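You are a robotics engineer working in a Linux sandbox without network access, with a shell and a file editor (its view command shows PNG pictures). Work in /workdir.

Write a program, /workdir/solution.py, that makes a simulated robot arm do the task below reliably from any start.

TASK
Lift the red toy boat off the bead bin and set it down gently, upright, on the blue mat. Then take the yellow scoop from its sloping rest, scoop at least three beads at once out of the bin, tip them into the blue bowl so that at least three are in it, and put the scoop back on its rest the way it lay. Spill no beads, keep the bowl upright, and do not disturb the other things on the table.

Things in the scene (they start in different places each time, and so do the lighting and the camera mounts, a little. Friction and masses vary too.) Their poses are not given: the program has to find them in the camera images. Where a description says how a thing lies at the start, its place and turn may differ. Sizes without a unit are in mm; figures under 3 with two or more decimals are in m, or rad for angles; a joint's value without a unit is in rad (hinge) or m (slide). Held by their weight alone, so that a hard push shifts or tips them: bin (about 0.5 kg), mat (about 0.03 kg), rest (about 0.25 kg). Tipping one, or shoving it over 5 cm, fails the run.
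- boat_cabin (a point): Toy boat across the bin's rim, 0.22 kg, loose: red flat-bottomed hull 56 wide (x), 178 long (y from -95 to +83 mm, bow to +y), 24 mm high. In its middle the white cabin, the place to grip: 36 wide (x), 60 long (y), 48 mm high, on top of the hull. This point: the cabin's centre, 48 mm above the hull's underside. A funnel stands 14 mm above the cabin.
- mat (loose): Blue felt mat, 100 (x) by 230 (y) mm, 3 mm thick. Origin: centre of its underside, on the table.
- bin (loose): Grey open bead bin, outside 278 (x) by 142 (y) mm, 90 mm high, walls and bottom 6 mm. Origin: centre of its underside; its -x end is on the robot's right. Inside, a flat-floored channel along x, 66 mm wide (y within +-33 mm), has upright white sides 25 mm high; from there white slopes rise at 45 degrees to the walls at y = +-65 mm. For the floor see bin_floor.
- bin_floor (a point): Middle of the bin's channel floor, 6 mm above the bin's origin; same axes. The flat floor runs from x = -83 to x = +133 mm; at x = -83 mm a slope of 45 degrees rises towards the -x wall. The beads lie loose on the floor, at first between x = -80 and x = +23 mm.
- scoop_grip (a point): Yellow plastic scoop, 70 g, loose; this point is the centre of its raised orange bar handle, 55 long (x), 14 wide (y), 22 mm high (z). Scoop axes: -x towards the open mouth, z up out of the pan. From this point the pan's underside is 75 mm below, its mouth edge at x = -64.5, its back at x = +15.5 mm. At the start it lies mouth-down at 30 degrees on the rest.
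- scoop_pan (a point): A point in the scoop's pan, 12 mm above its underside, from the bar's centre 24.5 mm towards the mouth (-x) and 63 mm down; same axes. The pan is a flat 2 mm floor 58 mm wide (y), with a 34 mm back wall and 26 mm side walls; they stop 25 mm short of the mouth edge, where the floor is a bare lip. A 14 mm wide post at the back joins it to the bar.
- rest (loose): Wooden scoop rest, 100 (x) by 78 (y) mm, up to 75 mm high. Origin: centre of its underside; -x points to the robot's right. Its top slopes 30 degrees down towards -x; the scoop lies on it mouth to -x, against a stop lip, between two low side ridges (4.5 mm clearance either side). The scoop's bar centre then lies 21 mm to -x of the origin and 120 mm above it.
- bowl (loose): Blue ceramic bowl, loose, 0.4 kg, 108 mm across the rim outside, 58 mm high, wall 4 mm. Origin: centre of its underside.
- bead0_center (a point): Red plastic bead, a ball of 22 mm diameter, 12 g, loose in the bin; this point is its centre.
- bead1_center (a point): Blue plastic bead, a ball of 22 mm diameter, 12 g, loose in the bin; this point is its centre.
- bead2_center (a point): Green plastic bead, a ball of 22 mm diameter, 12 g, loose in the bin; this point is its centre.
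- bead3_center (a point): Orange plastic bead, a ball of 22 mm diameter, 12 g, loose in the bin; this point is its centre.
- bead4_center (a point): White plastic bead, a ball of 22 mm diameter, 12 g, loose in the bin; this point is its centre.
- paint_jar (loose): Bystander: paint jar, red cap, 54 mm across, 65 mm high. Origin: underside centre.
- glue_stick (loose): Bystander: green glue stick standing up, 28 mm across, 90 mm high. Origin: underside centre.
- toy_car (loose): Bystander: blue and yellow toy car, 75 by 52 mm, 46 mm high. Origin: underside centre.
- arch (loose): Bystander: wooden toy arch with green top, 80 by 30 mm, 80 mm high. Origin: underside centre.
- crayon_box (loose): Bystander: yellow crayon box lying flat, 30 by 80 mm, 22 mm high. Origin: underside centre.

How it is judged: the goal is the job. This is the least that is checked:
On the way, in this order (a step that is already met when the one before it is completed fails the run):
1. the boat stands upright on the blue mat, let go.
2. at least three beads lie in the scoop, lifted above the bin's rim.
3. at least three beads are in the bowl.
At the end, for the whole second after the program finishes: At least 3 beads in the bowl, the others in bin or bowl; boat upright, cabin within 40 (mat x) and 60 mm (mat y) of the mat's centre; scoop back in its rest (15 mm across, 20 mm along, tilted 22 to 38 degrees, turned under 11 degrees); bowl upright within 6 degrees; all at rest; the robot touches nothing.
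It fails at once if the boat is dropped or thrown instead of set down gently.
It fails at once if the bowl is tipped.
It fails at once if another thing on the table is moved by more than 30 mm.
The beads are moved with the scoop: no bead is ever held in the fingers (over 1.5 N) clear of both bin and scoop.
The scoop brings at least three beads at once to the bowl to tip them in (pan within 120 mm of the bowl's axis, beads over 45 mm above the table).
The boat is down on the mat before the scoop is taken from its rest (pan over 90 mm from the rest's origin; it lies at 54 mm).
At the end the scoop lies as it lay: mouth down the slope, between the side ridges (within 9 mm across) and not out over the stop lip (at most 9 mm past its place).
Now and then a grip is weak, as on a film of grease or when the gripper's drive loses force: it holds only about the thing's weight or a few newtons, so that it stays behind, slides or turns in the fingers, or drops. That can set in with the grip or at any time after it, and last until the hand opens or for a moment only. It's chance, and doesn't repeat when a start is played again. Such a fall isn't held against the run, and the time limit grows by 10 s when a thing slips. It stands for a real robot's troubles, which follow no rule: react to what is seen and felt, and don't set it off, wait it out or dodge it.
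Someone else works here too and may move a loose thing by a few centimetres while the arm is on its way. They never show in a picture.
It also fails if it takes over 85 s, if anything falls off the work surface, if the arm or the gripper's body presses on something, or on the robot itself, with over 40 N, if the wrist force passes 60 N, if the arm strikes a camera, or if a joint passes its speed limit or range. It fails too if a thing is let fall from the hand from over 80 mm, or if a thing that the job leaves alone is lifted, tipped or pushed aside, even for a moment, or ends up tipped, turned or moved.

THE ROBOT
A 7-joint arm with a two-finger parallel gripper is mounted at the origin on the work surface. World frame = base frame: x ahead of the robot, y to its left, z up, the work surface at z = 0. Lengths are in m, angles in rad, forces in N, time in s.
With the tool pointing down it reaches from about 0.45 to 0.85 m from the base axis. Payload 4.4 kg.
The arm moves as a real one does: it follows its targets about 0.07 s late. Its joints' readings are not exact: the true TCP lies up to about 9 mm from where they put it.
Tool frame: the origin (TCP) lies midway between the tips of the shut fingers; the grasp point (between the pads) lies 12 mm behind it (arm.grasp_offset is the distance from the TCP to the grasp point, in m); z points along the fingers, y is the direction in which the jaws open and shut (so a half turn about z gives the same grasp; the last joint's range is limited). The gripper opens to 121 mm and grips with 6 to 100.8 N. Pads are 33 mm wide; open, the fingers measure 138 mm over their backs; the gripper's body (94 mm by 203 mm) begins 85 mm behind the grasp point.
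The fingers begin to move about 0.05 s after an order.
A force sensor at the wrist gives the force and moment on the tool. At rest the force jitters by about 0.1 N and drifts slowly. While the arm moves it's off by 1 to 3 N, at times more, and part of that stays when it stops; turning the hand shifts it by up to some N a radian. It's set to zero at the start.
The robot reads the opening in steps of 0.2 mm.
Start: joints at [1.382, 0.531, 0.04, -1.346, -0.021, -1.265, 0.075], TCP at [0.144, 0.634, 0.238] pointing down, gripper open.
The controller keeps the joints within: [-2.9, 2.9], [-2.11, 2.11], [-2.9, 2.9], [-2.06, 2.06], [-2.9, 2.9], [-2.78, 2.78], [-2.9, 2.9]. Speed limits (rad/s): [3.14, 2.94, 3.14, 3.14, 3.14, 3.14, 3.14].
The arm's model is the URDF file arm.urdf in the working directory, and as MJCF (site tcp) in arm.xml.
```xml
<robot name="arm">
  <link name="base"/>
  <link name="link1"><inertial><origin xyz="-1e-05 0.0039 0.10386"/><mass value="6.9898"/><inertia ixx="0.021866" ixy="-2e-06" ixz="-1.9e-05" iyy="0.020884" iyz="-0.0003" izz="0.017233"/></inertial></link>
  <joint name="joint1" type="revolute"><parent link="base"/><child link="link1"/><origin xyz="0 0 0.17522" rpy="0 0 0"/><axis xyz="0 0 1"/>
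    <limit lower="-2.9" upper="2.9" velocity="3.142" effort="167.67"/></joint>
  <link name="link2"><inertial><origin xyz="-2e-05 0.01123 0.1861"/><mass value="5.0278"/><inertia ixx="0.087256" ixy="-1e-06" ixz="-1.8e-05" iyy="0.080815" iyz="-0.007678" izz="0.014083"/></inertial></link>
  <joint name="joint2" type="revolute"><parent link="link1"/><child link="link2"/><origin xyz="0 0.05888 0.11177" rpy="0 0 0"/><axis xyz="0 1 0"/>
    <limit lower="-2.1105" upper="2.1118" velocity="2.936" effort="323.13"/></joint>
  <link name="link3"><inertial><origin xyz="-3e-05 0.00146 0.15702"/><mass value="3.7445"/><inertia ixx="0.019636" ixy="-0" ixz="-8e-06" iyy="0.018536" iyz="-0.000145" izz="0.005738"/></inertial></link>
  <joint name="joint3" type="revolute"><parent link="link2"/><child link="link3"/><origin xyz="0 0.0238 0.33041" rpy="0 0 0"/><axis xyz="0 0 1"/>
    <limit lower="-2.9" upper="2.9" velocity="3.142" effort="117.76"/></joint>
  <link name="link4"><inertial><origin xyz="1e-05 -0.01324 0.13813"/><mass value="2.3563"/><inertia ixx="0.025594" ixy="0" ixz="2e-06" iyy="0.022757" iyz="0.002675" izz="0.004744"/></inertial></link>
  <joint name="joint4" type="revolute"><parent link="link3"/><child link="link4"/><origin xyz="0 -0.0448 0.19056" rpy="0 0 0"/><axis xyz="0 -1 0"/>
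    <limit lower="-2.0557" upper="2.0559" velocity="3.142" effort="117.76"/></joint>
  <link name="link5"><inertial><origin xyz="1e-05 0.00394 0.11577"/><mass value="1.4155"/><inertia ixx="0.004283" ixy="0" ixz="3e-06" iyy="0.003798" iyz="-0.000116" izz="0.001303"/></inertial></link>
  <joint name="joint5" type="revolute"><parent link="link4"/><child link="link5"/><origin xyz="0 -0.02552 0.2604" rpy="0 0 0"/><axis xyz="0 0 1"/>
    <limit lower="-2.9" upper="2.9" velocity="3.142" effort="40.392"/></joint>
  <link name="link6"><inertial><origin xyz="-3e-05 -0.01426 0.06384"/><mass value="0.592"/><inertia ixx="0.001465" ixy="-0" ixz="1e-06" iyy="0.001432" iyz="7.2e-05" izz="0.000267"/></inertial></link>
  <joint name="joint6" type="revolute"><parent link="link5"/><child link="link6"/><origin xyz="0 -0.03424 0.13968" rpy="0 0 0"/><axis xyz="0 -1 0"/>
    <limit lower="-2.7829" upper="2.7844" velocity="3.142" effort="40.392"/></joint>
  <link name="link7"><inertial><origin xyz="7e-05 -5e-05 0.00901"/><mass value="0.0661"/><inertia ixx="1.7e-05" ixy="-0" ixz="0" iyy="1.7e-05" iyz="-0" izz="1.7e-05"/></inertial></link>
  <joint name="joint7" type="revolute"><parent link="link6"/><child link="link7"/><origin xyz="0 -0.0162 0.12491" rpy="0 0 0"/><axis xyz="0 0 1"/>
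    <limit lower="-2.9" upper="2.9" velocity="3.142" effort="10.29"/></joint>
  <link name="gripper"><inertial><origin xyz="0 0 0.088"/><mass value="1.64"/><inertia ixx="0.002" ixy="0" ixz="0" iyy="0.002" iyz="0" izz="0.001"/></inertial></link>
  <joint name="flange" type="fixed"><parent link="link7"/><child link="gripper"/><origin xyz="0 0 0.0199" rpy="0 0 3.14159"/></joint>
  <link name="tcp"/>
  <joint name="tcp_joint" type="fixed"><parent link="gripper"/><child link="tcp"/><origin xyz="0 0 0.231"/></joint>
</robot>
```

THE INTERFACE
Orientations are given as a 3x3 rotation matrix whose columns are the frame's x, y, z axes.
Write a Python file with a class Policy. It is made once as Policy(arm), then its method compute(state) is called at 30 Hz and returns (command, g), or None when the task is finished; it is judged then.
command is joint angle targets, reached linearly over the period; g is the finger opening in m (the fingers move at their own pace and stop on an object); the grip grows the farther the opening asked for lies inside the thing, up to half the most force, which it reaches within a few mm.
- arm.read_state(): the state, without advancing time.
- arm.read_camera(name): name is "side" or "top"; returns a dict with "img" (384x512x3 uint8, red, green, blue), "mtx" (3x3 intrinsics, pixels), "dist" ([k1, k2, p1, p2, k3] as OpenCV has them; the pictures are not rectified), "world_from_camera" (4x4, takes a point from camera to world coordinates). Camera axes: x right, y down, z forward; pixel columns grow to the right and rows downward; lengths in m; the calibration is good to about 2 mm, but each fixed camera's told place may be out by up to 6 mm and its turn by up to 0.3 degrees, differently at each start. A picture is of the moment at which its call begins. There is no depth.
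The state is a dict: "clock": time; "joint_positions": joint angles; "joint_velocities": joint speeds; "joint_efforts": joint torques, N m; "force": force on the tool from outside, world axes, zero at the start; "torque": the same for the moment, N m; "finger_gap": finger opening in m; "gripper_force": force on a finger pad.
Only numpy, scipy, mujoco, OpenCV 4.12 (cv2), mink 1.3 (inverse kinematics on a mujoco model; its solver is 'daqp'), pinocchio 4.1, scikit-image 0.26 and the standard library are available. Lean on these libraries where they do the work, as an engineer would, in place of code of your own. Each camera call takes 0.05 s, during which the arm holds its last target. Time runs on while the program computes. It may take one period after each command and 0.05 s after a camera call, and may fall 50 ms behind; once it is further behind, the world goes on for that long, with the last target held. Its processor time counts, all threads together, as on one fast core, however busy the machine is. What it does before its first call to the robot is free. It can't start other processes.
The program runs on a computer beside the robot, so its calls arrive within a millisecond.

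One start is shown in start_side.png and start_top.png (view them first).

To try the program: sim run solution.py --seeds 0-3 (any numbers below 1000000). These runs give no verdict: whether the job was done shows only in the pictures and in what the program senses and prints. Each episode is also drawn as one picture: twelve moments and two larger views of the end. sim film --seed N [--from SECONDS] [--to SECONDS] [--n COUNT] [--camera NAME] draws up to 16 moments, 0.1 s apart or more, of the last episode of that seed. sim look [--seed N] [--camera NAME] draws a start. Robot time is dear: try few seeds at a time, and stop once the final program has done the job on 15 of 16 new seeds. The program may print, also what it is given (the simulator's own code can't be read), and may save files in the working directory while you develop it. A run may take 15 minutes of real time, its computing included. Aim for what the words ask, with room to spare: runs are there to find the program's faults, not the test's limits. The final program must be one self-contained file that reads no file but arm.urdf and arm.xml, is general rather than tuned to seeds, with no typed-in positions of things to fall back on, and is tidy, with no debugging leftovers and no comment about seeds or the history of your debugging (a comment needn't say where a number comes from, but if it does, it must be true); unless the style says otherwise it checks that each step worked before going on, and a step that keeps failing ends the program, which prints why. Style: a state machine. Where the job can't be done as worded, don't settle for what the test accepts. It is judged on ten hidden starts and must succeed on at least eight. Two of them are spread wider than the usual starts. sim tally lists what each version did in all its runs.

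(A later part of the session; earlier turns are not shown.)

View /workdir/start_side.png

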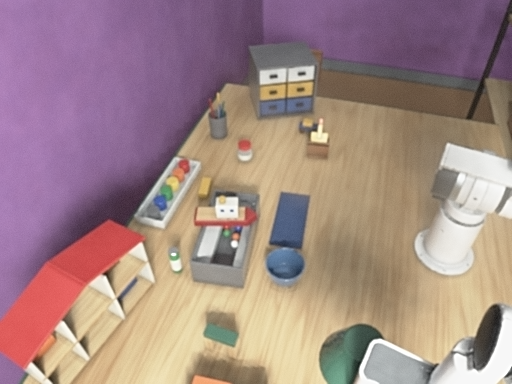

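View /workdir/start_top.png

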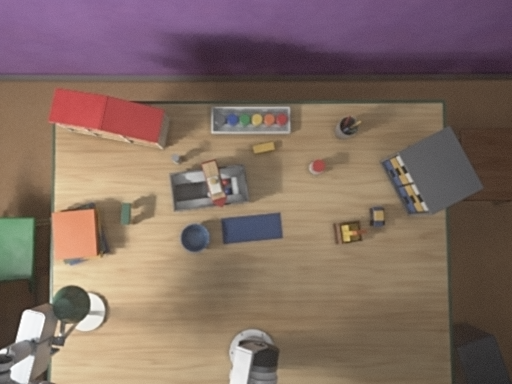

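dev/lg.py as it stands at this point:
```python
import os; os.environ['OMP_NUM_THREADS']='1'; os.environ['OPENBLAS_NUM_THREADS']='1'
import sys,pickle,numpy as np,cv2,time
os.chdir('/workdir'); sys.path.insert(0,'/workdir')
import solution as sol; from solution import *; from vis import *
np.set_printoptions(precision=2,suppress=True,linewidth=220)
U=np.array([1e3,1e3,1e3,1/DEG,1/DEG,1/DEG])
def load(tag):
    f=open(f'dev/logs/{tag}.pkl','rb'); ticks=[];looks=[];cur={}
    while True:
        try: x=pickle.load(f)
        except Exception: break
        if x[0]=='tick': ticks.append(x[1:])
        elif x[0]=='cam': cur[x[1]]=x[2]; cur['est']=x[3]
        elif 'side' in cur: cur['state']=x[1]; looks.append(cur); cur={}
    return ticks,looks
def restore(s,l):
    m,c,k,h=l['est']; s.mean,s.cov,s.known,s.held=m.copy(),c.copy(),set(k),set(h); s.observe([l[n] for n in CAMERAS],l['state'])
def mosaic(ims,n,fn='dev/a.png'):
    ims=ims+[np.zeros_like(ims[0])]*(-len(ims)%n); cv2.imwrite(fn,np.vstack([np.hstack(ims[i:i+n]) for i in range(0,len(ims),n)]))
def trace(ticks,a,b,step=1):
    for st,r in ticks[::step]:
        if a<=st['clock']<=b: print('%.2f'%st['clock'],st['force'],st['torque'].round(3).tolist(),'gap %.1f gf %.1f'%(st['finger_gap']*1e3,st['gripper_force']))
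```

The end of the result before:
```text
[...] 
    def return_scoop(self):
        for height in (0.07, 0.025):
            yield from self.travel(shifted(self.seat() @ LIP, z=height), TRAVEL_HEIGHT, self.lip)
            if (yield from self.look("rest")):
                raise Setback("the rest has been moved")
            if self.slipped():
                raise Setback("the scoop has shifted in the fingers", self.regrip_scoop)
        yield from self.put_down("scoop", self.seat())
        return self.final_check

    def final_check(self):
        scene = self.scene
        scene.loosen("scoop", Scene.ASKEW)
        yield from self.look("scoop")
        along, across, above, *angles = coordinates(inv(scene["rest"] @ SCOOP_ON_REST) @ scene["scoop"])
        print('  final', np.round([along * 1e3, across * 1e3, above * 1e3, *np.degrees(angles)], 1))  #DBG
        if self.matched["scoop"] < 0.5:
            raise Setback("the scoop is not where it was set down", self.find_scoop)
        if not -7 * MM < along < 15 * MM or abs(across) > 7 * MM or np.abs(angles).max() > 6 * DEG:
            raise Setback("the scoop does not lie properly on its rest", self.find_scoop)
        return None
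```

```bash
cd /workdir/dev; sed -n 205,228p p2_scene.py; awk '/^seed 11:/,/^seed 12:/' out_d.txt | grep -v 'bead ' | cut -c1-260 | head -60; awk '/^seed 15:/,0' out_d.txt | grep -v 'bead '| cut -c1-260 | head -40; cat t7.py vis.py
```

```bash
cd /workdir/dev; grep -h 'reloc held' out_d.txt out_c.txt | awk '{print $3,$4,$5,$6,$7,$8,$9}' | column -c 200; ls logs; sim tally | tail -20
```

```text
    def arrange(self):
        """Bring the cameras and the model in line with the estimate."""
        for i, picture in enumerate(self.pictures):
            picture.correct(self.mean[7 * i:7 * i + 7])
        self.data.qpos[:] = self.joints + self.joint_offsets
        mujoco.mj_kinematics(self.model, self.data)
        tcp = np.eye(4)
        tcp[:3, :3], tcp[:3, 3] = self.data.site_xmat[0].reshape(3, 3), self.data.site_xpos[0]
        self.hand = tcp @ self.tcp_from_hand
        things = [self[name] if name in self.known else pose(z=-5) for name in SHAPES]
        fingers = [self.hand @ pose(y=side * (self.gap / 2 + 4 * MM), z=40 * MM) for side in (-1, 1)]
        for i, T in enumerate(things + fingers):
            self.data.mocap_pos[i] = T[:3, 3]
            mujoco.mju_mat2Quat(self.data.mocap_quat[i], T[:3, :3].ravel())
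        mujoco.mj_kinematics(self.model, self.data)

    # ---- what the cameras should see

    def cast(self, picture, points):
        """The geom first met towards each point, and how far in front of it that is."""
        rays = points - picture.centre
        ranges = norm(rays, axis=1)
        geoms, hits = np.empty(len(rays), np.int32), np.empty(len(rays))
        mujoco.mj_multiRay(self.model, self.data, picture.centre, (rays / ranges[:, None]).ravel(),
seed 11: ran (52.07 s, 4.67 s of it while the program computed)
  peaks (forces smoothed over 0.04 s; joint_speed as a share of its limit): {'wrist_N': 4.87, 'joint_speed': 0.54}
  printed:
    LOG /workdir/dev/logs/16431122325.pkl
    0.0 survey
    2.66 take_boat
        reloc boat 0.45 8.1 8.1 [0.002 0.   ] False
      look 2.8 0.78 {'boat': (0.7, [639.8, 73.5, 90.2, 71.2, 0.2, 0.0])}
        reloc boat 0.44 7.4 7.4 [0. 0.] False
      look 3.9 0.74 {'boat': (0.77, [639.7, 74.7, 90.2, 70.9, 0.1, 0.0])}
      gripped 0.035816 50.22790610790253 [-0.7  0.3  0.9]
        reloc held boat 2.1 1.9 [0.008 0.   ] False
      look 5.5 0.84 {'boat': (0.81, [-2.7, -0.2, -42.9, 90.0, -0.3, -0.6])}
    5.76 place_boat
        reloc mat 0.56 19.2 19.2 [0. 0.] False
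        reloc held boat 1.6 1.8 [0.008 0.175] False
      look 8.0 0.94 {'mat': (0.97, [452.8, 97.3, 0.2, 0.3, -0.0, 0.2]), 'boat': (0.76, [-3.3, -0.2, -42.7, 89.7, 0.1, -0.6])}
        reloc mat 0.53 19.3 19.3 [0. 0.] False
        reloc held boat 0.8 1.5 [0.015 0.349] False
      look 9.2 0.89 {'mat': (0.97, [453.0, 97.3, 0.2, 0.3, -0.1, 0.2]), 'boat': (0.8, [-2.6, -0.1, -43.3, 89.8, 0.1, 0.2])}
      touch 11.33 7.0 [-0.4  0.8  2.7]
      down boat True 1.5016511470258682
    12.03 check_boat
        reloc boat 0.48 17.0 17.0 [0.002 0.   ] False
        reloc mat 0.66 31.9 31.9 [0. 0.] False
        reloc bin 0.66 21.7 21.7 [0. 0.] False
      look 13.9 0.78 {'boat': (0.86, [450.8, 90.9, 3.4, 180.0, 0.0, -0.2]), 'mat': (0.98, [453.0, 97.2, 0.2, 0.3, -0.1, 0.2]), 'bin': (0.86, [647.9, 94.6, -0.5, 81.7, 0.3, 0.3])}
      bin beads 5 1.0
    14.28 take_scoop
        reloc scoop 0.48 16.9 16.9 [0. 0.] False
      look 14.4 0.78 {'scoop': (0.86, [603.4, -393.9, 119.6, 97.2, -30.0, 0.1])}
        reloc scoop 0.41 15.7 12.2 [0.006 0.157] False
      look 15.5 0.82 {'scoop': (0.84, [603.7, -394.4, 119.5, 97.3, -30.1, 0.1])}
      gripped 0.013794 50.346227288246155 [ 0.  -0.  -0.6]
        reloc held scoop 5.2 8.3 [0.022 0.087] True
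      look 16.8 0.8 {'scoop': (0.76, [8.0, 0.0, -18.9, 0.1, -11.4, 0.4])}
      down scoop False -7.79999992826845
    20.3 s, take_scoop: the scoop slid in the fingers
    20.33 take_scoop
        reloc scoop 0.49 17.4 17.4 [0.002 0.   ] False
      look 20.5 0.93 {'scoop': (0.89, [603.1, -393.5, 121.0, 97.6, -30.2, 0.1])}
        reloc scoop 0.45 15.9 13.0 [0.002 0.052] False
      look 21.6 0.82 {'scoop': (0.84, [603.2, -394.4, 119.8, 97.7, -30.3, 0.1])}
      gripped 0.013794 50.34849286079407 [ 0.1  0.3 -0.3]
        reloc held scoop 11.7 11.3 [0.003 0.   ] False
      look 22.9 0.79 {'scoop': (0.83, [11.6, -0.0, 3.4, 0.1, -15.2, 0.6])}
    23.27 enter_bin
        reloc bin 0.42 10.2 10.7 [0. 0.] False
        reloc held scoop 8.7 8.2 [0.003 0.   ] False
      look 25.1 0.71 {'bin': (0.79, [648.2, 94.0, -0.3, 81.4, 0.3, 0.3]), 'scoop': (0.81, [10.8, 0.2, 3.5, 0.2, -14.7, 0.9])}
        reloc bin 0.49 12.8 12.8 [0. 0.] False
        reloc held scoop 13.5 13.3 [0. 0.] False
      look 26.2 0.75 {'bin': (0.83, [647.5, 94.9, -0.3, 81.4, 0.4, 0.4]), 'scoop': (0.8, [10.9, 0.2, 3.7, 0.3, -14.2, 1.0])}
      touch 28.76 7.0 [-0.7 -0.1  2.5]
      entry End(turn=0.0, distance=0.083, run=1.0) 0.05700000000000001 (np.float64(0.057179498187506186), np.float64(0.0026679364445394427))
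    28.79 sweep
      touch 31.12 4.0 [-0.6  3.   1.6]
      end at -83.99999956512269 2.6679364445394427
    33.79 check_load
        reloc bowl 0.62 11.9 11.9 [0.002 0.   ] False
seed 15: ran (52.25 s, 4.42 s of it while the program computed)
  peaks (forces smoothed over 0.04 s; joint_speed as a share of its limit): {'wrist_N': 5.0, 'joint_speed': 0.61}
  printed:
    LOG /workdir/dev/logs/16500145573.pkl
    0.0 survey
    2.91 take_boat
        reloc boat 0.48 10.1 9.9 [0.    0.052] False
      look 3.0 0.62 {'boat': (0.72, [692.5, -73.1, 90.0, 78.1, -0.2, 0.1])}
        reloc boat 0.3 6.2 6.0 [0.    0.052] False
      look 4.2 0.59 {'boat': (0.74, [692.3, -72.6, 90.0, 78.3, -0.2, 0.1])}
      gripped 0.035816 50.21830379962921 [ 0.1 -0.2 -0.6]
        reloc held boat -1.7 0.8 [0.021 0.   ] True
      look 5.6 0.58 {'boat': (0.73, [-0.8, 0.1, -69.7, 89.9, 0.1, -0.2])}
      down boat False -7.79999886876645
    8.8 s, take_boat: the boat slid in the fingers
    8.78 take_boat
        reloc boat 0.48 9.7 9.6 [0.003 0.052] False
      look 8.9 0.62 {'boat': (0.69, [690.2, -71.7, 90.1, 76.3, -0.2, 0.1])}
        reloc boat 0.32 6.3 6.3 [0. 0.] False
      look 10.0 0.61 {'boat': (0.65, [689.7, -71.2, 90.1, 76.3, -0.2, 0.0])}
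      gripped 0.035816 50.310384035110474 [-0.5 -0.3  0.3]
        reloc held boat 3.6 3.7 [0.004 0.087] False
      look 11.4 0.55 {'boat': (0.75, [0.4, 0.0, -45.2, 89.7, 0.1, -1.1])}
    11.68 place_boat
        reloc mat 0.75 19.2 19.2 [0. 0.] False
        reloc held boat 3.2 3.4 [0.02  0.436] False
      look 13.9 0.93 {'mat': (0.96, [420.7, -9.5, 0.2, 4.0, -0.0, 0.1]), 'boat': (0.83, [1.7, 0.1, -46.1, 89.6, -0.1, -0.4])}
        reloc mat 0.77 20.3 20.3 [0. 0.] False
        reloc held boat 2.5 2.4 [0.004 0.087] False
      look 15.1 0.86 {'mat': (0.95, [420.6, -9.6, 0.1, 3.9, -0.0, 0.1]), 'boat': (0.81, [1.6, 0.3, -46.0, 89.7, -0.2, -0.7])}
      touch 17.77 10.4 [ 0.1 -0.4  1.9]
      down boat True -1.8955769553232962
    18.48 check_boat
        reloc boat 0.48 17.5 17.5 [0.002 0.   ] False
        reloc mat 0.71 28.7 28.7 [0. 0.] False
        reloc bin 0.69 22.7 22.7 [0. 0.] False
      look 20.0 0.8 {'boat': (0.89, [419.8, -14.5, 3.2, -176.0, 0.0, -0.1]), 'mat': (0.98, [420.4, -9.2, 0.2, 3.9, -0.0, 0.1]), 'bin': (0.77, [684.8, -77.5, -0.4, 82.2, -0.2, 0.2])}
      bin beads 5 1.0
    20.38 take_scoop
        reloc scoop 0.67 17.3 17.4 [0.002 0.052] False
from lg import *
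from t1 import survey
def views(tags,name='scoop'):
  for tag in tags:
    T,L=load(tag); s=Scene(.0115); s.observe([L[0][n] for n in CAMERAS],L[0]['state']); survey(s); rel=None
    for l in L[1:]:
        m,c,k,h=l['est']
        for n in k-{'housing'}: 
            if n not in h: s.place(n,pose(*m[s.slot[n]]))
        s.forget(name)
        s.observe([l[n] for n in CAMERAS],l['state']); s.fit(['housing'],(6,0))
        if name in h:
            if rel is None: rel=pose(*m[s.slot[name]]); k0=1
            s.place(name,rel,Scene.GRIPPED,held=True); s.arrange()
            yield tag,l['state']['clock'],s,rel
if __name__=='__main__':
  for tag,t,s,rel in views(['b_0','b_1','b_2','b_3']):
    t0=time.process_time()
    stay=s.search('scoop',[rel],2*MM,2*MM,sharp=True)
    R=[s.search('scoop',[pose(pitch=a*DEG)@rel],15*MM,3*MM,sharp=True) for a in range(-50,51,5)]
    mv=max(R,key=lambda r:r[0])
    print(tag,'%.1f'%t,'stay %.1f'%stay[0],np.round([r[0] for r in R[::2]]).astype(int),'best %.1f'%mv[0],((coordinates(mv[1])-coordinates(rel))*U)[[0,2,4]],'%.2f'%(time.process_time()-t0))
import cv2,numpy as np
def overlay(sc,name,cam,h=45,S=5,names=None):
    p=sc.pictures[cam]; sc.arrange()
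    import sys; sol=sys.modules[type(sc).__module__]
    c=sol.apply(sc[name],np.vstack([k for _,k in sol.SHAPES[name]]).mean(0))
    u=p.project(c[None])[0]; x0,y0=int(np.clip(u[0],-100,600))-h,int(np.clip(u[1],-100,480))-h
    im=cv2.copyMakeBorder(p.shot['img'][...,::-1],250,250,250,250,cv2.BORDER_CONSTANT)[y0+250:y0+250+2*h,x0+250:x0+250+2*h]
    im=cv2.resize(im,None,fx=S,fy=S,interpolation=cv2.INTER_CUBIC)
    for n in names or sc.known:
        e=sc.outline(n,p)
        for u in e.pixels: cv2.circle(im,tuple(np.round(((u-[x0,y0]+.5)*S-.5)*8).astype(int)),8,(0,255,0) if n!='rest' else (255,255,0),-1,cv2.LINE_AA,3)
    return im
def wire(sc,name,cam,h=30,S=10,names=None):
    import sys; sol=sys.modules[type(sc).__module__]
    from scipy.spatial import ConvexHull
    p=sc.pictures[cam]; sc.arrange()
    c=sol.apply(sc[name],np.vstack([k for _,k in sol.SHAPES[name]]).mean(0))
    u=p.project(c[None])[0]; x0,y0=int(u[0])-h,int(u[1])-h
    im=cv2.copyMakeBorder(p.shot['img'][...,::-1],250,250,250,250,cv2.BORDER_CONSTANT)[y0+250:y0+250+2*h,x0+250:x0+250+2*h]
    im=cv2.resize(im,None,fx=S,fy=S,interpolation=cv2.INTER_LANCZOS4)
    for n in ([name] if names is None else names):
      for _,k in sol.SHAPES[n]:
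        H=ConvexHull(k); W=sol.apply(sc[n],k)
        for f,(sx,nb) in enumerate(zip(H.simplices,H.neighbors)):
          for j in range(3):
            if nb[j]>f and H.equations[f,:3]@H.equations[nb[j],:3]<.9:
              a,b=np.delete(sx,j); P=np.linspace(W[a],W[b],int(np.linalg.norm(W[a]-W[b])/.003)+2)
              _,fr=sc.cast(p,P)
              for u in p.project(P)[fr<.002]: cv2.circle(im,tuple(np.round(((u-[x0,y0]+.5)*S-.5)*8).astype(int)),8,(255,0,0) if n!='rest' else (255,255,0),-1,cv2.LINE_AA,3)
    return im
```

```text
a_0.pkl
b_0.pkl
b_1.pkl
b_2.pkl
b_3.pkl
c_4.pkl
c_5.pkl
c_6.pkl
c_7.pkl
d_10.pkl
d_11.pkl
d_12.pkl
d_13.pkl
d_14.pkl
d_15.pkl
d_8.pkl
d_9.pkl
version 1, dev/probe.py: 12 runs, on seeds 0-11; peak wrist force 0 N, highest fall 0 mm, largest shift of a thing to be left alone 0 mm
version 2, dev/probe2.py: 1 runs, on seeds 0; peak wrist force 2 N, highest fall 0 mm, largest shift of a thing to be left alone 0 mm
version 3, dev/rec_show.py: 1 runs, on seeds 0; peak wrist force 14 N, highest fall 63 mm, largest shift of a thing to be left alone 0 mm
version 4, dev/rec.py: 16 runs, on seeds 0-15; peak wrist force 19 N, highest fall 103 mm, largest shift of a thing to be left alone 0 mm
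The program as it stands hasn't run.
bash: column: command not found
```

```bash
cd /workdir/dev; cat > t10.py <<'E'
from lg import *
ims=[]
for tag,t in (('d_11',16.8),('d_15',5.6),('d_11',5.5),('d_12',5.5)):
    T,L=load(tag); l=min(L,key=lambda l:abs(l['state']['clock']-t)); s=Scene(.0115); s.observe([L[0][n] for n in CAMERAS],L[0]['state']); restore(s,l); s.fit(['housing'],(6,0))
    n=(s.held-{'housing'}).pop()
    for c in (0,1): ims.append(overlay(s,n,c,h=48,S=4,names=[n]))
    print(tag,[len(s.outline(n,p).points) for p in s.pictures], s.search(n,[s.relative(n)],2*MM,2*MM)[0])
mosaic(ims,4)
E
python t10.py; ls ../pics | head -50; grep -h 'upsets' out_*.txt
```

View /workdir/dev/a.png

```text
d_11 [94, 92] 0.2625067780415217
d_15 [0, 104] 0.00979802260796229
d_11 [0, 98] 0.4716983739880548
d_12 [8, 100] 0.43587009216609757
film_13_0.png
film_14_0.png
film_18_0.png
film_18_1.png
film_18_2.png
film_18_3.png
film_22_4.png
film_22_5.png
film_22_6.png
film_22_7.png
film_30_10.png
film_30_11.png
film_30_12.png
film_30_13.png
film_30_14.png
film_30_15.png
film_30_8.png
film_30_9.png
part_0_0.png
part_1_2.png
part_2_6.png
  peaks (forces smoothed over 0.04 s; joint_speed as a share of its limit): {'wrist_N': 6.01, 'joint_speed': 0.55}; upsets: ['mat was moved 19 mm at 3.8 s']
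  peaks (forces smoothed over 0.04 s; joint_speed as a share of its limit): {'wrist_N': 7.98, 'joint_speed': 0.64}; upsets: ['mat was moved 25 mm at 2.3 s']
  peaks (forces smoothed over 0.04 s; joint_speed as a share of its limit): {'wrist_N': 5.1, 'joint_speed': 0.72}; upsets: ['mat was moved 16 mm at 6.3 s']
  peaks (forces smoothed over 0.04 s; joint_speed as a share of its limit): {'wrist_N': 5.24, 'joint_speed': 0.61}; upsets: ['mat was moved 22 mm at 6.2 s']
  peaks (forces smoothed over 0.04 s; joint_speed as a share of its limit): {'wrist_N': 7.82, 'joint_speed': 0.57}; upsets: ['mat was moved 32 mm at 6.6 s']
```

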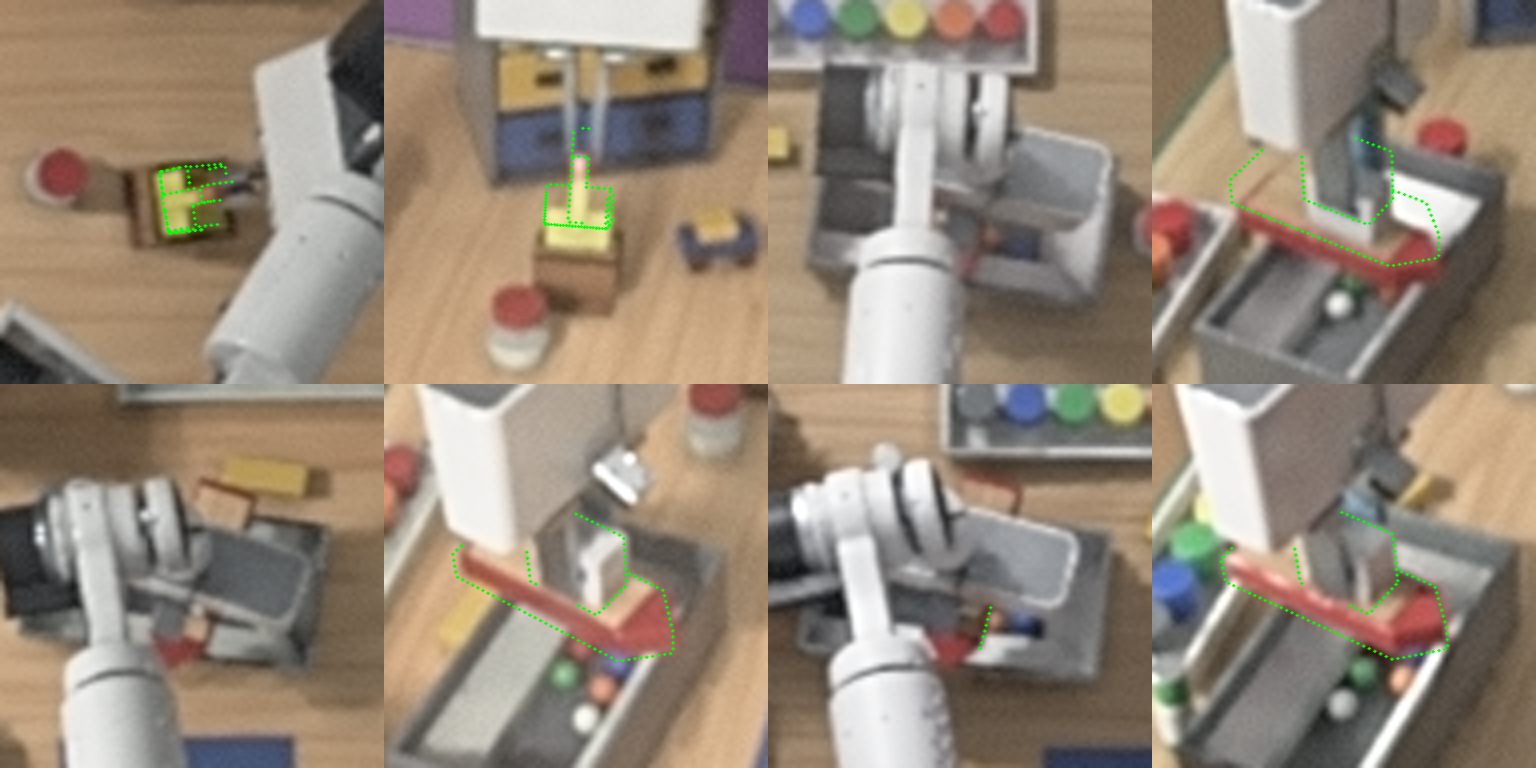

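```bash
cd /workdir/dev; grep -h 'seed\|s, [a-z_]*:\|reloc held.*True\|Giving\|Only\|fall\|dropped' out_b.txt out_c.txt out_d.txt | grep -v 'drawn\|LOG' | cut -c1-200; python - <<'E'
from lg import *
for tag,a,b in (('d_11',15.5,20.4),('d_11',21.8,23.3),('d_15',4.2,8.8),('d_15',10.2,11.7)):
    T,L=load(tag); print(tag); trace(T,a,b,3)
E
```

View /workdir/pics/film_30_15.png

```text
seed 0: ran (38.58 s, 2.02 s of it while the program computed)
seed 1: ran (39.6 s, 1.87 s of it while the program computed)
seed 2: ran (39.08 s, 2.02 s of it while the program computed)
    8.2 s, place_boat: the mat has been moved
seed 3: ran (39.08 s, 1.78 s of it while the program computed)
    8.3 s, place_boat: the mat has been moved
    37.8 s, return_scoop: the scoop has turned in the fingers
seed 4: ran (43.18 s, 3.85 s of it while the program computed)
seed 5: ran (42.69 s, 3.86 s of it while the program computed)
seed 6: ran (41.5 s, 3.83 s of it while the program computed)
seed 7: ran (69.53 s, 6.46 s of it while the program computed)
    27.8 s, check_load: too few beads in the scoop
    57.5 s, final_check: the scoop does not lie properly on its rest
seed 8: ran (44.2 s, 4.37 s of it while the program computed)
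seed 9: ran (43.11 s, 4.04 s of it while the program computed)
seed 10: ran (44.72 s, 4.15 s of it while the program computed)
seed 11: ran (52.07 s, 4.67 s of it while the program computed)
        reloc held scoop 5.2 8.3 [0.022 0.087] True
    20.3 s, take_scoop: the scoop slid in the fingers
seed 12: ran (45.11 s, 4.21 s of it while the program computed)
seed 13: ran (45.25 s, 4.35 s of it while the program computed)
seed 14: ran (44.24 s, 4.08 s of it while the program computed)
seed 15: ran (52.25 s, 4.42 s of it while the program computed)
        reloc held boat -1.7 0.8 [0.021 0.   ] True
    8.8 s, take_boat: the boat slid in the fingers
Traceback (most recent call last):
  File "<stdin>", line 1, in <module>
  File "/workdir/dev/lg.py", line 4, in <module>
    import solution as sol; from solution import *; from vis import *
                                                    ^^^^^^^^^^^^^^^^^
ModuleNotFoundError: No module named 'vis'
```

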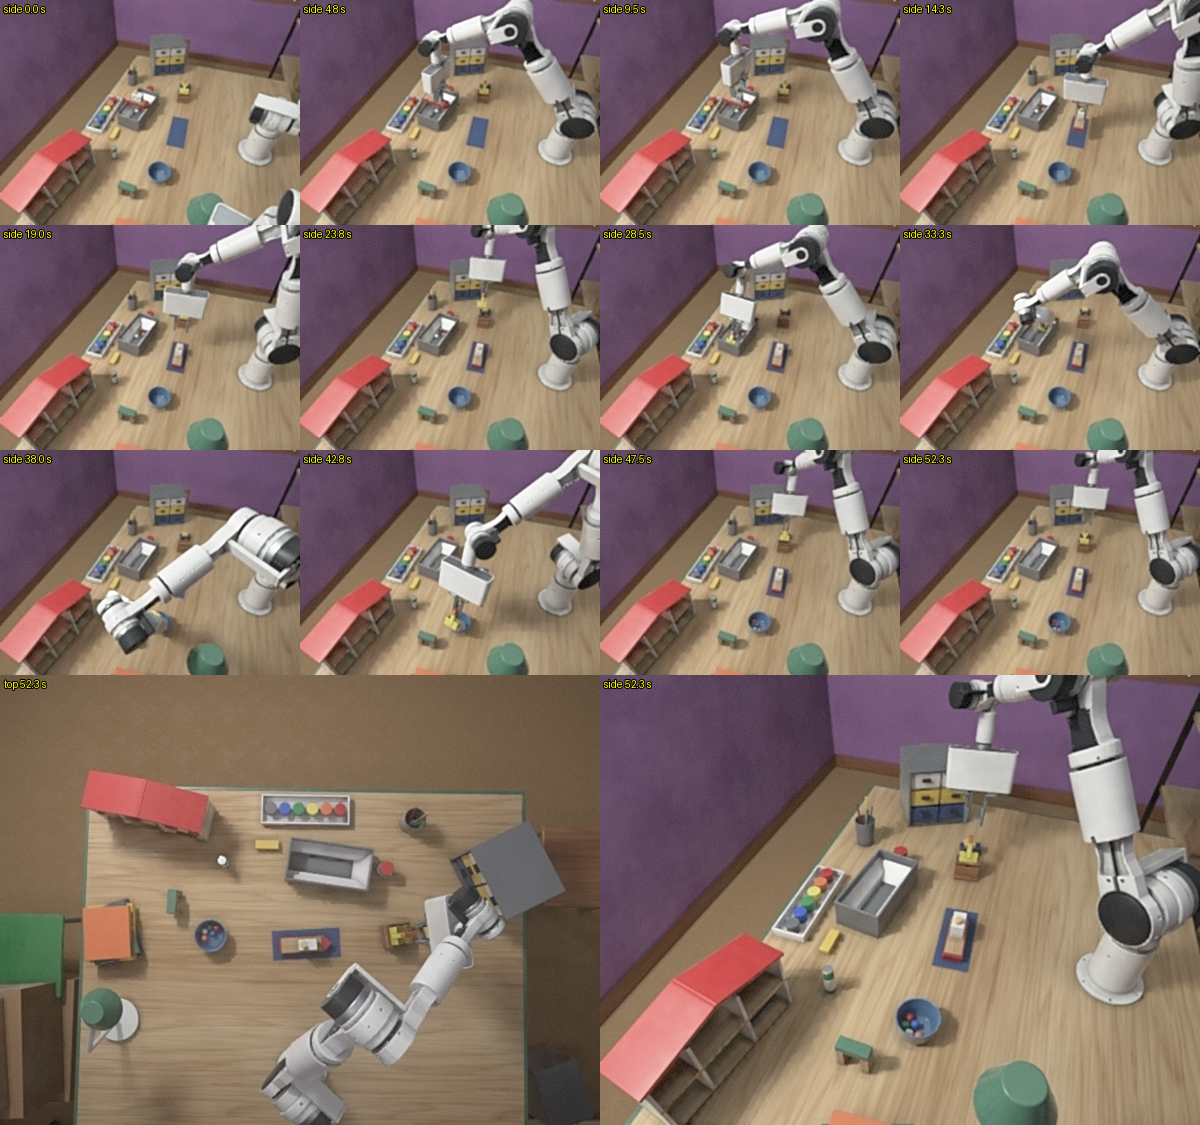

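```bash
cd /workdir/dev; export PYTHONPATH=/workdir/dev; python - <<'E'
from lg import *
for tag,a,b in (('d_11',15.5,20.4),('d_11',21.8,23.3),('d_15',4.2,8.8),('d_15',10.2,11.7)):
    T,L=load(tag); print(tag); trace(T,a,b,3)
E
cat > t11.py <<'E'
from t7 import *
ims=[]
for tag,t,s,rel in views(['b_0','b_3']):
    for c in (0,1):
        im=overlay(s,'scoop',c,h=32,S=3,names=['scoop']); cv2.putText(im,'%s %.1f'%(tag,t),(2,12),0,.45,(255,255,255)); ims.append(im)
mosaic(ims,8)
E
python t11.py
```

View /workdir/dev/a.png

```text
Traceback (most recent call last):
  File "<stdin>", line 1, in <module>
  File "/workdir/dev/lg.py", line 2, in <module>
    import sys,pickle,numpy as np,cv2,time
ModuleNotFoundError: No module named 'cv2'
Traceback (most recent call last):
  File "/workdir/dev/t11.py", line 1, in <module>
    from t7 import *
  File "/workdir/dev/t7.py", line 1, in <module>
    from lg import *
  File "/workdir/dev/lg.py", line 2, in <module>
    import sys,pickle,numpy as np,cv2,time
ModuleNotFoundError: No module named 'cv2'
```

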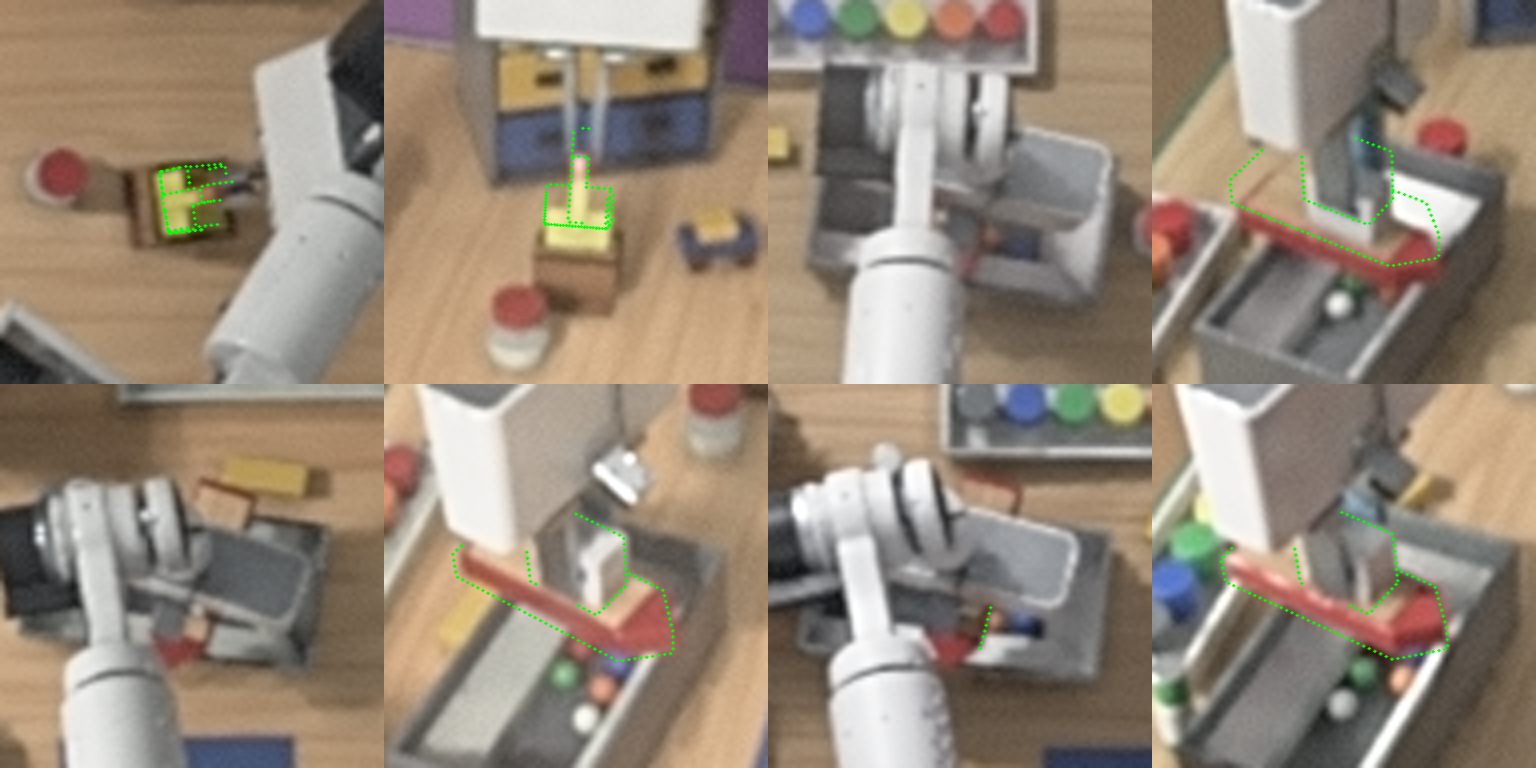

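```bash
cd /workdir/dev; sed -i "s#sys.path.insert(0,'/workdir')#sys.path[:0]=['/workdir','/workdir/dev']#" lg.py; python - <<'E'
from lg import *
for tag,a,b in (('d_11',15.5,20.4),('d_11',21.8,23.3),('d_15',4.2,8.8),('d_15',10.2,11.7)):
    T,L=load(tag); print(tag); trace(T,a,b,3)
E
python t11.py
```

View /workdir/dev/a.png

```text
d_11
15.76 [ 0.13 -0.4   0.12] [-0.455, -0.069, -0.0] gap 55.4 gf 0.0
15.86 [ 0.16 -0.29  0.41] [-0.449, -0.07, -0.008] gap 43.3 gf 0.0
15.96 [ 0.06 -0.29  0.28] [-0.457, -0.069, -0.007] gap 27.3 gf 0.0
16.06 [-0.85  0.36 -0.91] [-0.445, 0.074, 0.031] gap 13.8 gf 50.3
16.16 [ 0.1   0.03 -0.5 ] [-0.467, -0.046, -0.007] gap 13.8 gf 50.3
16.26 [ 0.54 -0.38 -0.11] [-0.481, -0.193, -0.061] gap 13.8 gf 21.2
16.36 [ 0.22 -0.17 -1.3 ] [-0.516, -0.014, 0.001] gap 14.0 gf 2.7
16.46 [-0.53  0.24 -1.04] [-0.48, -0.085, -0.001] gap 14.0 gf 2.5
16.56 [-0.23 -0.42  0.09] [-0.473, 0.044, 0.021] gap 14.0 gf 2.5
16.66 [-0.53 -0.13  1.01] [-0.442, 0.011, 0.007] gap 14.0 gf 2.5
16.76 [-0.6  -0.26 -0.13] [-0.498, 0.013, 0.006] gap 14.0 gf 2.5
17.17 [-0.09 -0.61  0.27] [-0.466, -0.029, 0.014] gap 14.0 gf 2.5
17.27 [-0.07 -0.39 -0.62] [-0.513, -0.072, -0.009] gap 14.0 gf 2.5
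17.37 [-0.54  0.73 -0.1 ] [-0.451, -0.027, -0.007] gap 14.0 gf 2.5
17.47 [-0.13 -0.38  0.18] [-0.484, -0.049, -0.001] gap 14.0 gf 2.5
17.57 [ 0.23 -0.74  0.09] [-0.581, -0.027, 0.004] gap 14.0 gf 2.5
17.67 [ 0.77 -0.32 -0.45] [-0.598, -0.142, -0.038] gap 14.0 gf 2.5
17.77 [ 0.01 -0.34  0.05] [-0.583, -0.003, 0.013] gap 14.0 gf 2.5
17.87 [-0.12 -0.48  0.01] [-0.611, -0.002, -0.004] gap 14.0 gf 2.5
17.97 [-0.29 -0.45 -0.07] [-0.618, 0.027, 0.027] gap 14.0 gf 2.5
18.07 [-0.12 -0.53  0.15] [-0.593, 0.029, 0.018] gap 14.0 gf 2.5
18.17 [-0.36 -0.48  0.28] [-0.576, 0.038, 0.022] gap 14.0 gf 2.5
18.27 [-0.11 -0.43  0.22] [-0.571, 0.045, 0.015] gap 14.0 gf 2.5
18.37 [-0.38 -0.35  0.22] [-0.553, 0.044, 0.019] gap 14.0 gf 2.5
18.47 [-0.53 -0.34  0.29] [-0.579, 0.066, 0.004] gap 14.0 gf 2.5
18.57 [-0.51 -0.28  0.39] [-0.567, 0.074, 0.017] gap 14.0 gf 2.5
18.67 [-0.35 -0.25  0.24] [-0.577, 0.082, 0.027] gap 14.0 gf 2.5
18.77 [-0.57 -0.37  0.5 ] [-0.574, 0.097, 0.024] gap 14.0 gf 2.5
18.87 [-0.43 -0.27  0.43] [-0.577, 0.097, 0.026] gap 14.0 gf 2.5
18.97 [-0.59 -0.12  0.5 ] [-0.573, 0.103, 0.031] gap 14.0 gf 2.5
19.07 [-0.55 -0.34  0.41] [-0.578, 0.111, 0.03] gap 14.0 gf 2.5
19.17 [-0.6  -0.23  0.47] [-0.58, 0.111, 0.033] gap 14.0 gf 2.5
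19.27 [-0.54 -0.31  0.41] [-0.575, 0.117, 0.037] gap 14.0 gf 2.5
19.37 [-0.5  -0.4   0.41] [-0.572, 0.082, 0.01] gap 14.0 gf 2.5
19.47 [-0.45  0.02  0.34] [-0.573, 0.103, 0.027] gap 14.0 gf 2.5
19.57 [-0.51 -0.23  0.37] [-0.569, 0.077, 0.011] gap 14.0 gf 2.5
19.67 [-0.34 -0.26  0.37] [-0.568, 0.08, 0.023] gap 14.0 gf 2.5
19.77 [ 0.26 -0.04  0.06] [-0.57, -0.066, -0.012] gap 17.7 gf 0.0
19.87 [ 0.13 -0.2   0.16] [-0.574, -0.07, 0.011] gap 31.9 gf 0.0
19.97 [-0.06 -0.1  -0.33] [-0.561, -0.048, 0.008] gap 42.4 gf 0.0
20.07 [-1.08  0.73 -3.61] [-0.562, -0.051, 0.009] gap 43.8 gf 0.0
20.17 [ 0.46  0.24 -1.13] [-0.554, -0.068, -0.009] gap 44.0 gf 0.0
20.27 [ 0.35 -1.18  4.2 ] [-0.561, -0.079, 0.0] gap 44.0 gf 0.0
20.37 [ 0.28 -1.08  1.57] [-0.598, -0.074, 0.004] gap 44.0 gf 0.0
d_11
21.85 [-0.05 -0.18  0.09] [-0.48, -0.052, -0.002] gap 55.9 gf 0.0
21.95 [ 0.07 -0.12  0.08] [-0.474, -0.06, 0.001] gap 48.2 gf 0.0
22.05 [-0.06  0.05 -0.15] [-0.471, -0.058, -0.011] gap 32.7 gf 0.0
22.15 [ 0.13 -0.06  0.12] [-0.475, -0.068, 0.003] gap 16.5 gf 0.0
22.25 [ 0.13  0.15 -0.23] [-0.412, -0.079, -0.025] gap 13.8 gf 50.3
22.35 [ 0.1   0.3  -0.25] [-0.408, -0.076, -0.035] gap 13.8 gf 50.3
22.45 [ 0.36 -0.18 -1.87] [-0.517, -0.079, -0.008] gap 14.0 gf 11.2
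22.55 [ 0.35  0.03 -2.05] [-0.499, -0.058, 0.007] gap 14.0 gf 10.7
22.65 [ 0.25 -0.61 -0.96] [-0.533, -0.072, 0.004] gap 13.8 gf 50.4
22.75 [-0.18 -0.52 -0.23] [-0.517, -0.064, -0.002] gap 13.8 gf 50.4
22.85 [ 0.47 -0.21 -0.26] [-0.522, -0.074, 0.004] gap 13.8 gf 50.4
22.95 [ 0.29 -0.08 -0.62] [-0.545, -0.072, -0.002] gap 13.8 gf 50.4
d_15
4.39 [-0.08 -0.17  0.08] [-0.045, -0.046, -0.001] gap 90.0 gf 0.0
4.49 [-0.15 -0.15 -0.02] [-0.038, -0.032, -0.006] gap 86.4 gf 0.0
4.59 [-0.02 -0.24 -0.05] [-0.038, -0.049, -0.018] gap 72.1 gf 0.0
4.69 [ 0.03 -0.34  0.08] [-0.036, -0.05, -0.004] gap 55.9 gf 0.0
4.79 [-0.23 -0.53  1.69] [0.635, -0.17, 0.082] gap 39.4 gf 2.5
4.89 [ 0.17 -0.17 -0.39] [-0.051, -0.042, -0.004] gap 35.8 gf 50.2
4.99 [ 0.29 -0.29 -0.58] [-0.045, -0.041, 0.001] gap 35.8 gf 50.2
5.09 [ 0.15 -0.24 -0.99] [0.05, -0.065, -0.028] gap 36.1 gf 6.3
5.19 [ 0.27  0.11 -1.29] [0.074, -0.047, -0.026] gap 36.1 gf 5.5
5.29 [ 0.02 -0.15 -0.27] [0.078, -0.052, -0.035] gap 36.1 gf 5.5
5.39 [ 0.05 -0.41  1.04] [0.051, -0.044, -0.024] gap 36.1 gf 5.5
5.49 [ 0.49 -0.42  0.84] [0.015, -0.125, -0.018] gap 36.1 gf 5.5
5.59 [ 0.19 -0.14  0.51] [0.013, -0.078, -0.021] gap 36.1 gf 5.5
5.91 [ 0.86 -0.53  0.47] [-0.01, -0.195, -0.039] gap 36.1 gf 5.5
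6.01 [-0.46 -0.58 -0.6 ] [-0.169, 0.052, -0.049] gap 36.1 gf 5.5
6.11 [-0.25 -1.27  0.18] [-0.271, 0.047, -0.012] gap 36.1 gf 5.5
6.21 [-0.04 -1.34  0.33] [-0.349, 0.02, -0.009] gap 36.1 gf 5.5
6.31 [-0.04 -1.43  0.65] [-0.349, 0.009, 0.001] gap 36.1 gf 5.5
6.41 [-0.18 -1.5   0.62] [-0.37, 0.033, -0.015] gap 36.1 gf 5.5
6.51 [-0.49 -1.43  0.47] [-0.334, 0.112, -0.003] gap 36.1 gf 5.5
6.61 [-0.17 -1.41  0.6 ] [-0.365, 0.035, 0.006] gap 36.1 gf 5.5
6.71 [-0.14 -1.67  0.77] [-0.374, 0.011, -0.003] gap 36.1 gf 5.5
6.81 [-0.15 -1.48  0.6 ] [-0.386, 0.012, 0.015] gap 36.1 gf 5.5
6.91 [ 0.06 -1.18  0.89] [-0.331, 0.026, 0.012] gap 36.1 gf 5.5
7.01 [-0.11 -1.28  0.93] [-0.313, 0.005, -0.01] gap 36.1 gf 5.5
7.11 [ 0.05 -1.14  0.89] [-0.285, 0.009, -0.015] gap 36.1 gf 5.5
7.21 [-0.04 -1.26  0.95] [-0.246, 0.012, -0.02] gap 36.1 gf 5.5
7.31 [-0.04 -1.01  0.66] [-0.225, -0.004, -0.039] gap 36.1 gf 5.5
7.41 [-0.07 -0.92  0.82] [-0.197, -0.017, -0.031] gap 36.1 gf 5.5
7.51 [ 0.23 -0.53  0.79] [-0.182, -0.022, -0.018] gap 36.1 gf 5.5
7.61 [-0.12 -0.48  0.92] [-0.142, -0.025, -0.027] gap 36.1 gf 5.5
7.71 [ 0.04 -0.56  0.86] [-0.123, -0.03, -0.027] gap 36.1 gf 5.5
7.81 [ 0.03 -0.45  0.92] [-0.1, -0.027, -0.031] gap 36.1 gf 5.5
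7.91 [ 0.18 -0.29  0.81] [-0.055, -0.055, -0.036] gap 36.1 gf 5.5
8.01 [ 0.02 -0.01  0.76] [-0.028, -0.042, -0.038] gap 36.1 gf 5.5
8.11 [-0.04  0.24  0.59] [-0.003, -0.05, -0.038] gap 36.1 gf 5.5
8.21 [ 0.16 -0.32  0.49] [-0.04, -0.045, 0.001] gap 39.4 gf 0.0
8.31 [-0.02 -0.12  0.16] [-0.038, -0.045, -0.004] gap 54.0 gf 0.0
8.41 [ 0.03 -0.22  0.35] [-0.055, -0.046, -0.011] gap 64.4 gf 0.0
8.51 [-0.15 -0.71 -3.48] [-0.05, -0.005, -0.002] gap 65.8 gf 0.0
8.61 [-0.71  0.36 -0.96] [-0.047, -0.02, -0.016] gap 66.1 gf 0.0
8.71 [0.44 0.2  3.5 ] [-0.042, -0.044, 0.0] gap 66.1 gf 0.0
d_15
10.26 [ 0.25 -0.19  0.34] [-0.049, -0.037, -0.006] gap 90.0 gf 0.0
10.36 [-0.15 -0.18  0.06] [-0.045, -0.039, -0.008] gap 82.3 gf 0.0
10.46 [ 0.11 -0.24  0.23] [-0.054, -0.044, 0.003] gap 66.8 gf 0.0
10.56 [ 0.05 -0.39  0.22] [-0.038, -0.037, -0.018] gap 50.3 gf 0.0
10.66 [ 0.72 -0.87  1.24] [-0.029, -0.166, -0.079] gap 35.8 gf 50.5
10.76 [-0.5  -0.38  0.15] [-0.052, -0.031, -0.014] gap 35.8 gf 50.3
10.86 [-0.41 -0.39  0.07] [-0.038, -0.038, -0.014] gap 35.8 gf 50.3
10.96 [ 0.04 -0.39 -3.96] [-0.055, -0.035, 0.003] gap 35.8 gf 50.3
11.06 [-0.32  0.09 -3.97] [-0.042, 0.01, -0.013] gap 35.8 gf 50.3
11.16 [-0.05  0.19 -1.56] [-0.04, -0.001, -0.011] gap 35.8 gf 50.3
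11.26 [ 0.32 -0.07 -0.93] [-0.045, -0.019, -0.024] gap 35.8 gf 50.3
11.36 [ 0.09 -0.56 -2.63] [-0.03, 0.019, -0.016] gap 35.8 gf 50.3
11.68 [ 0.14 -0.46 -2.61] [-0.042, -0.012, -0.023] gap 35.8 gf 50.3
```

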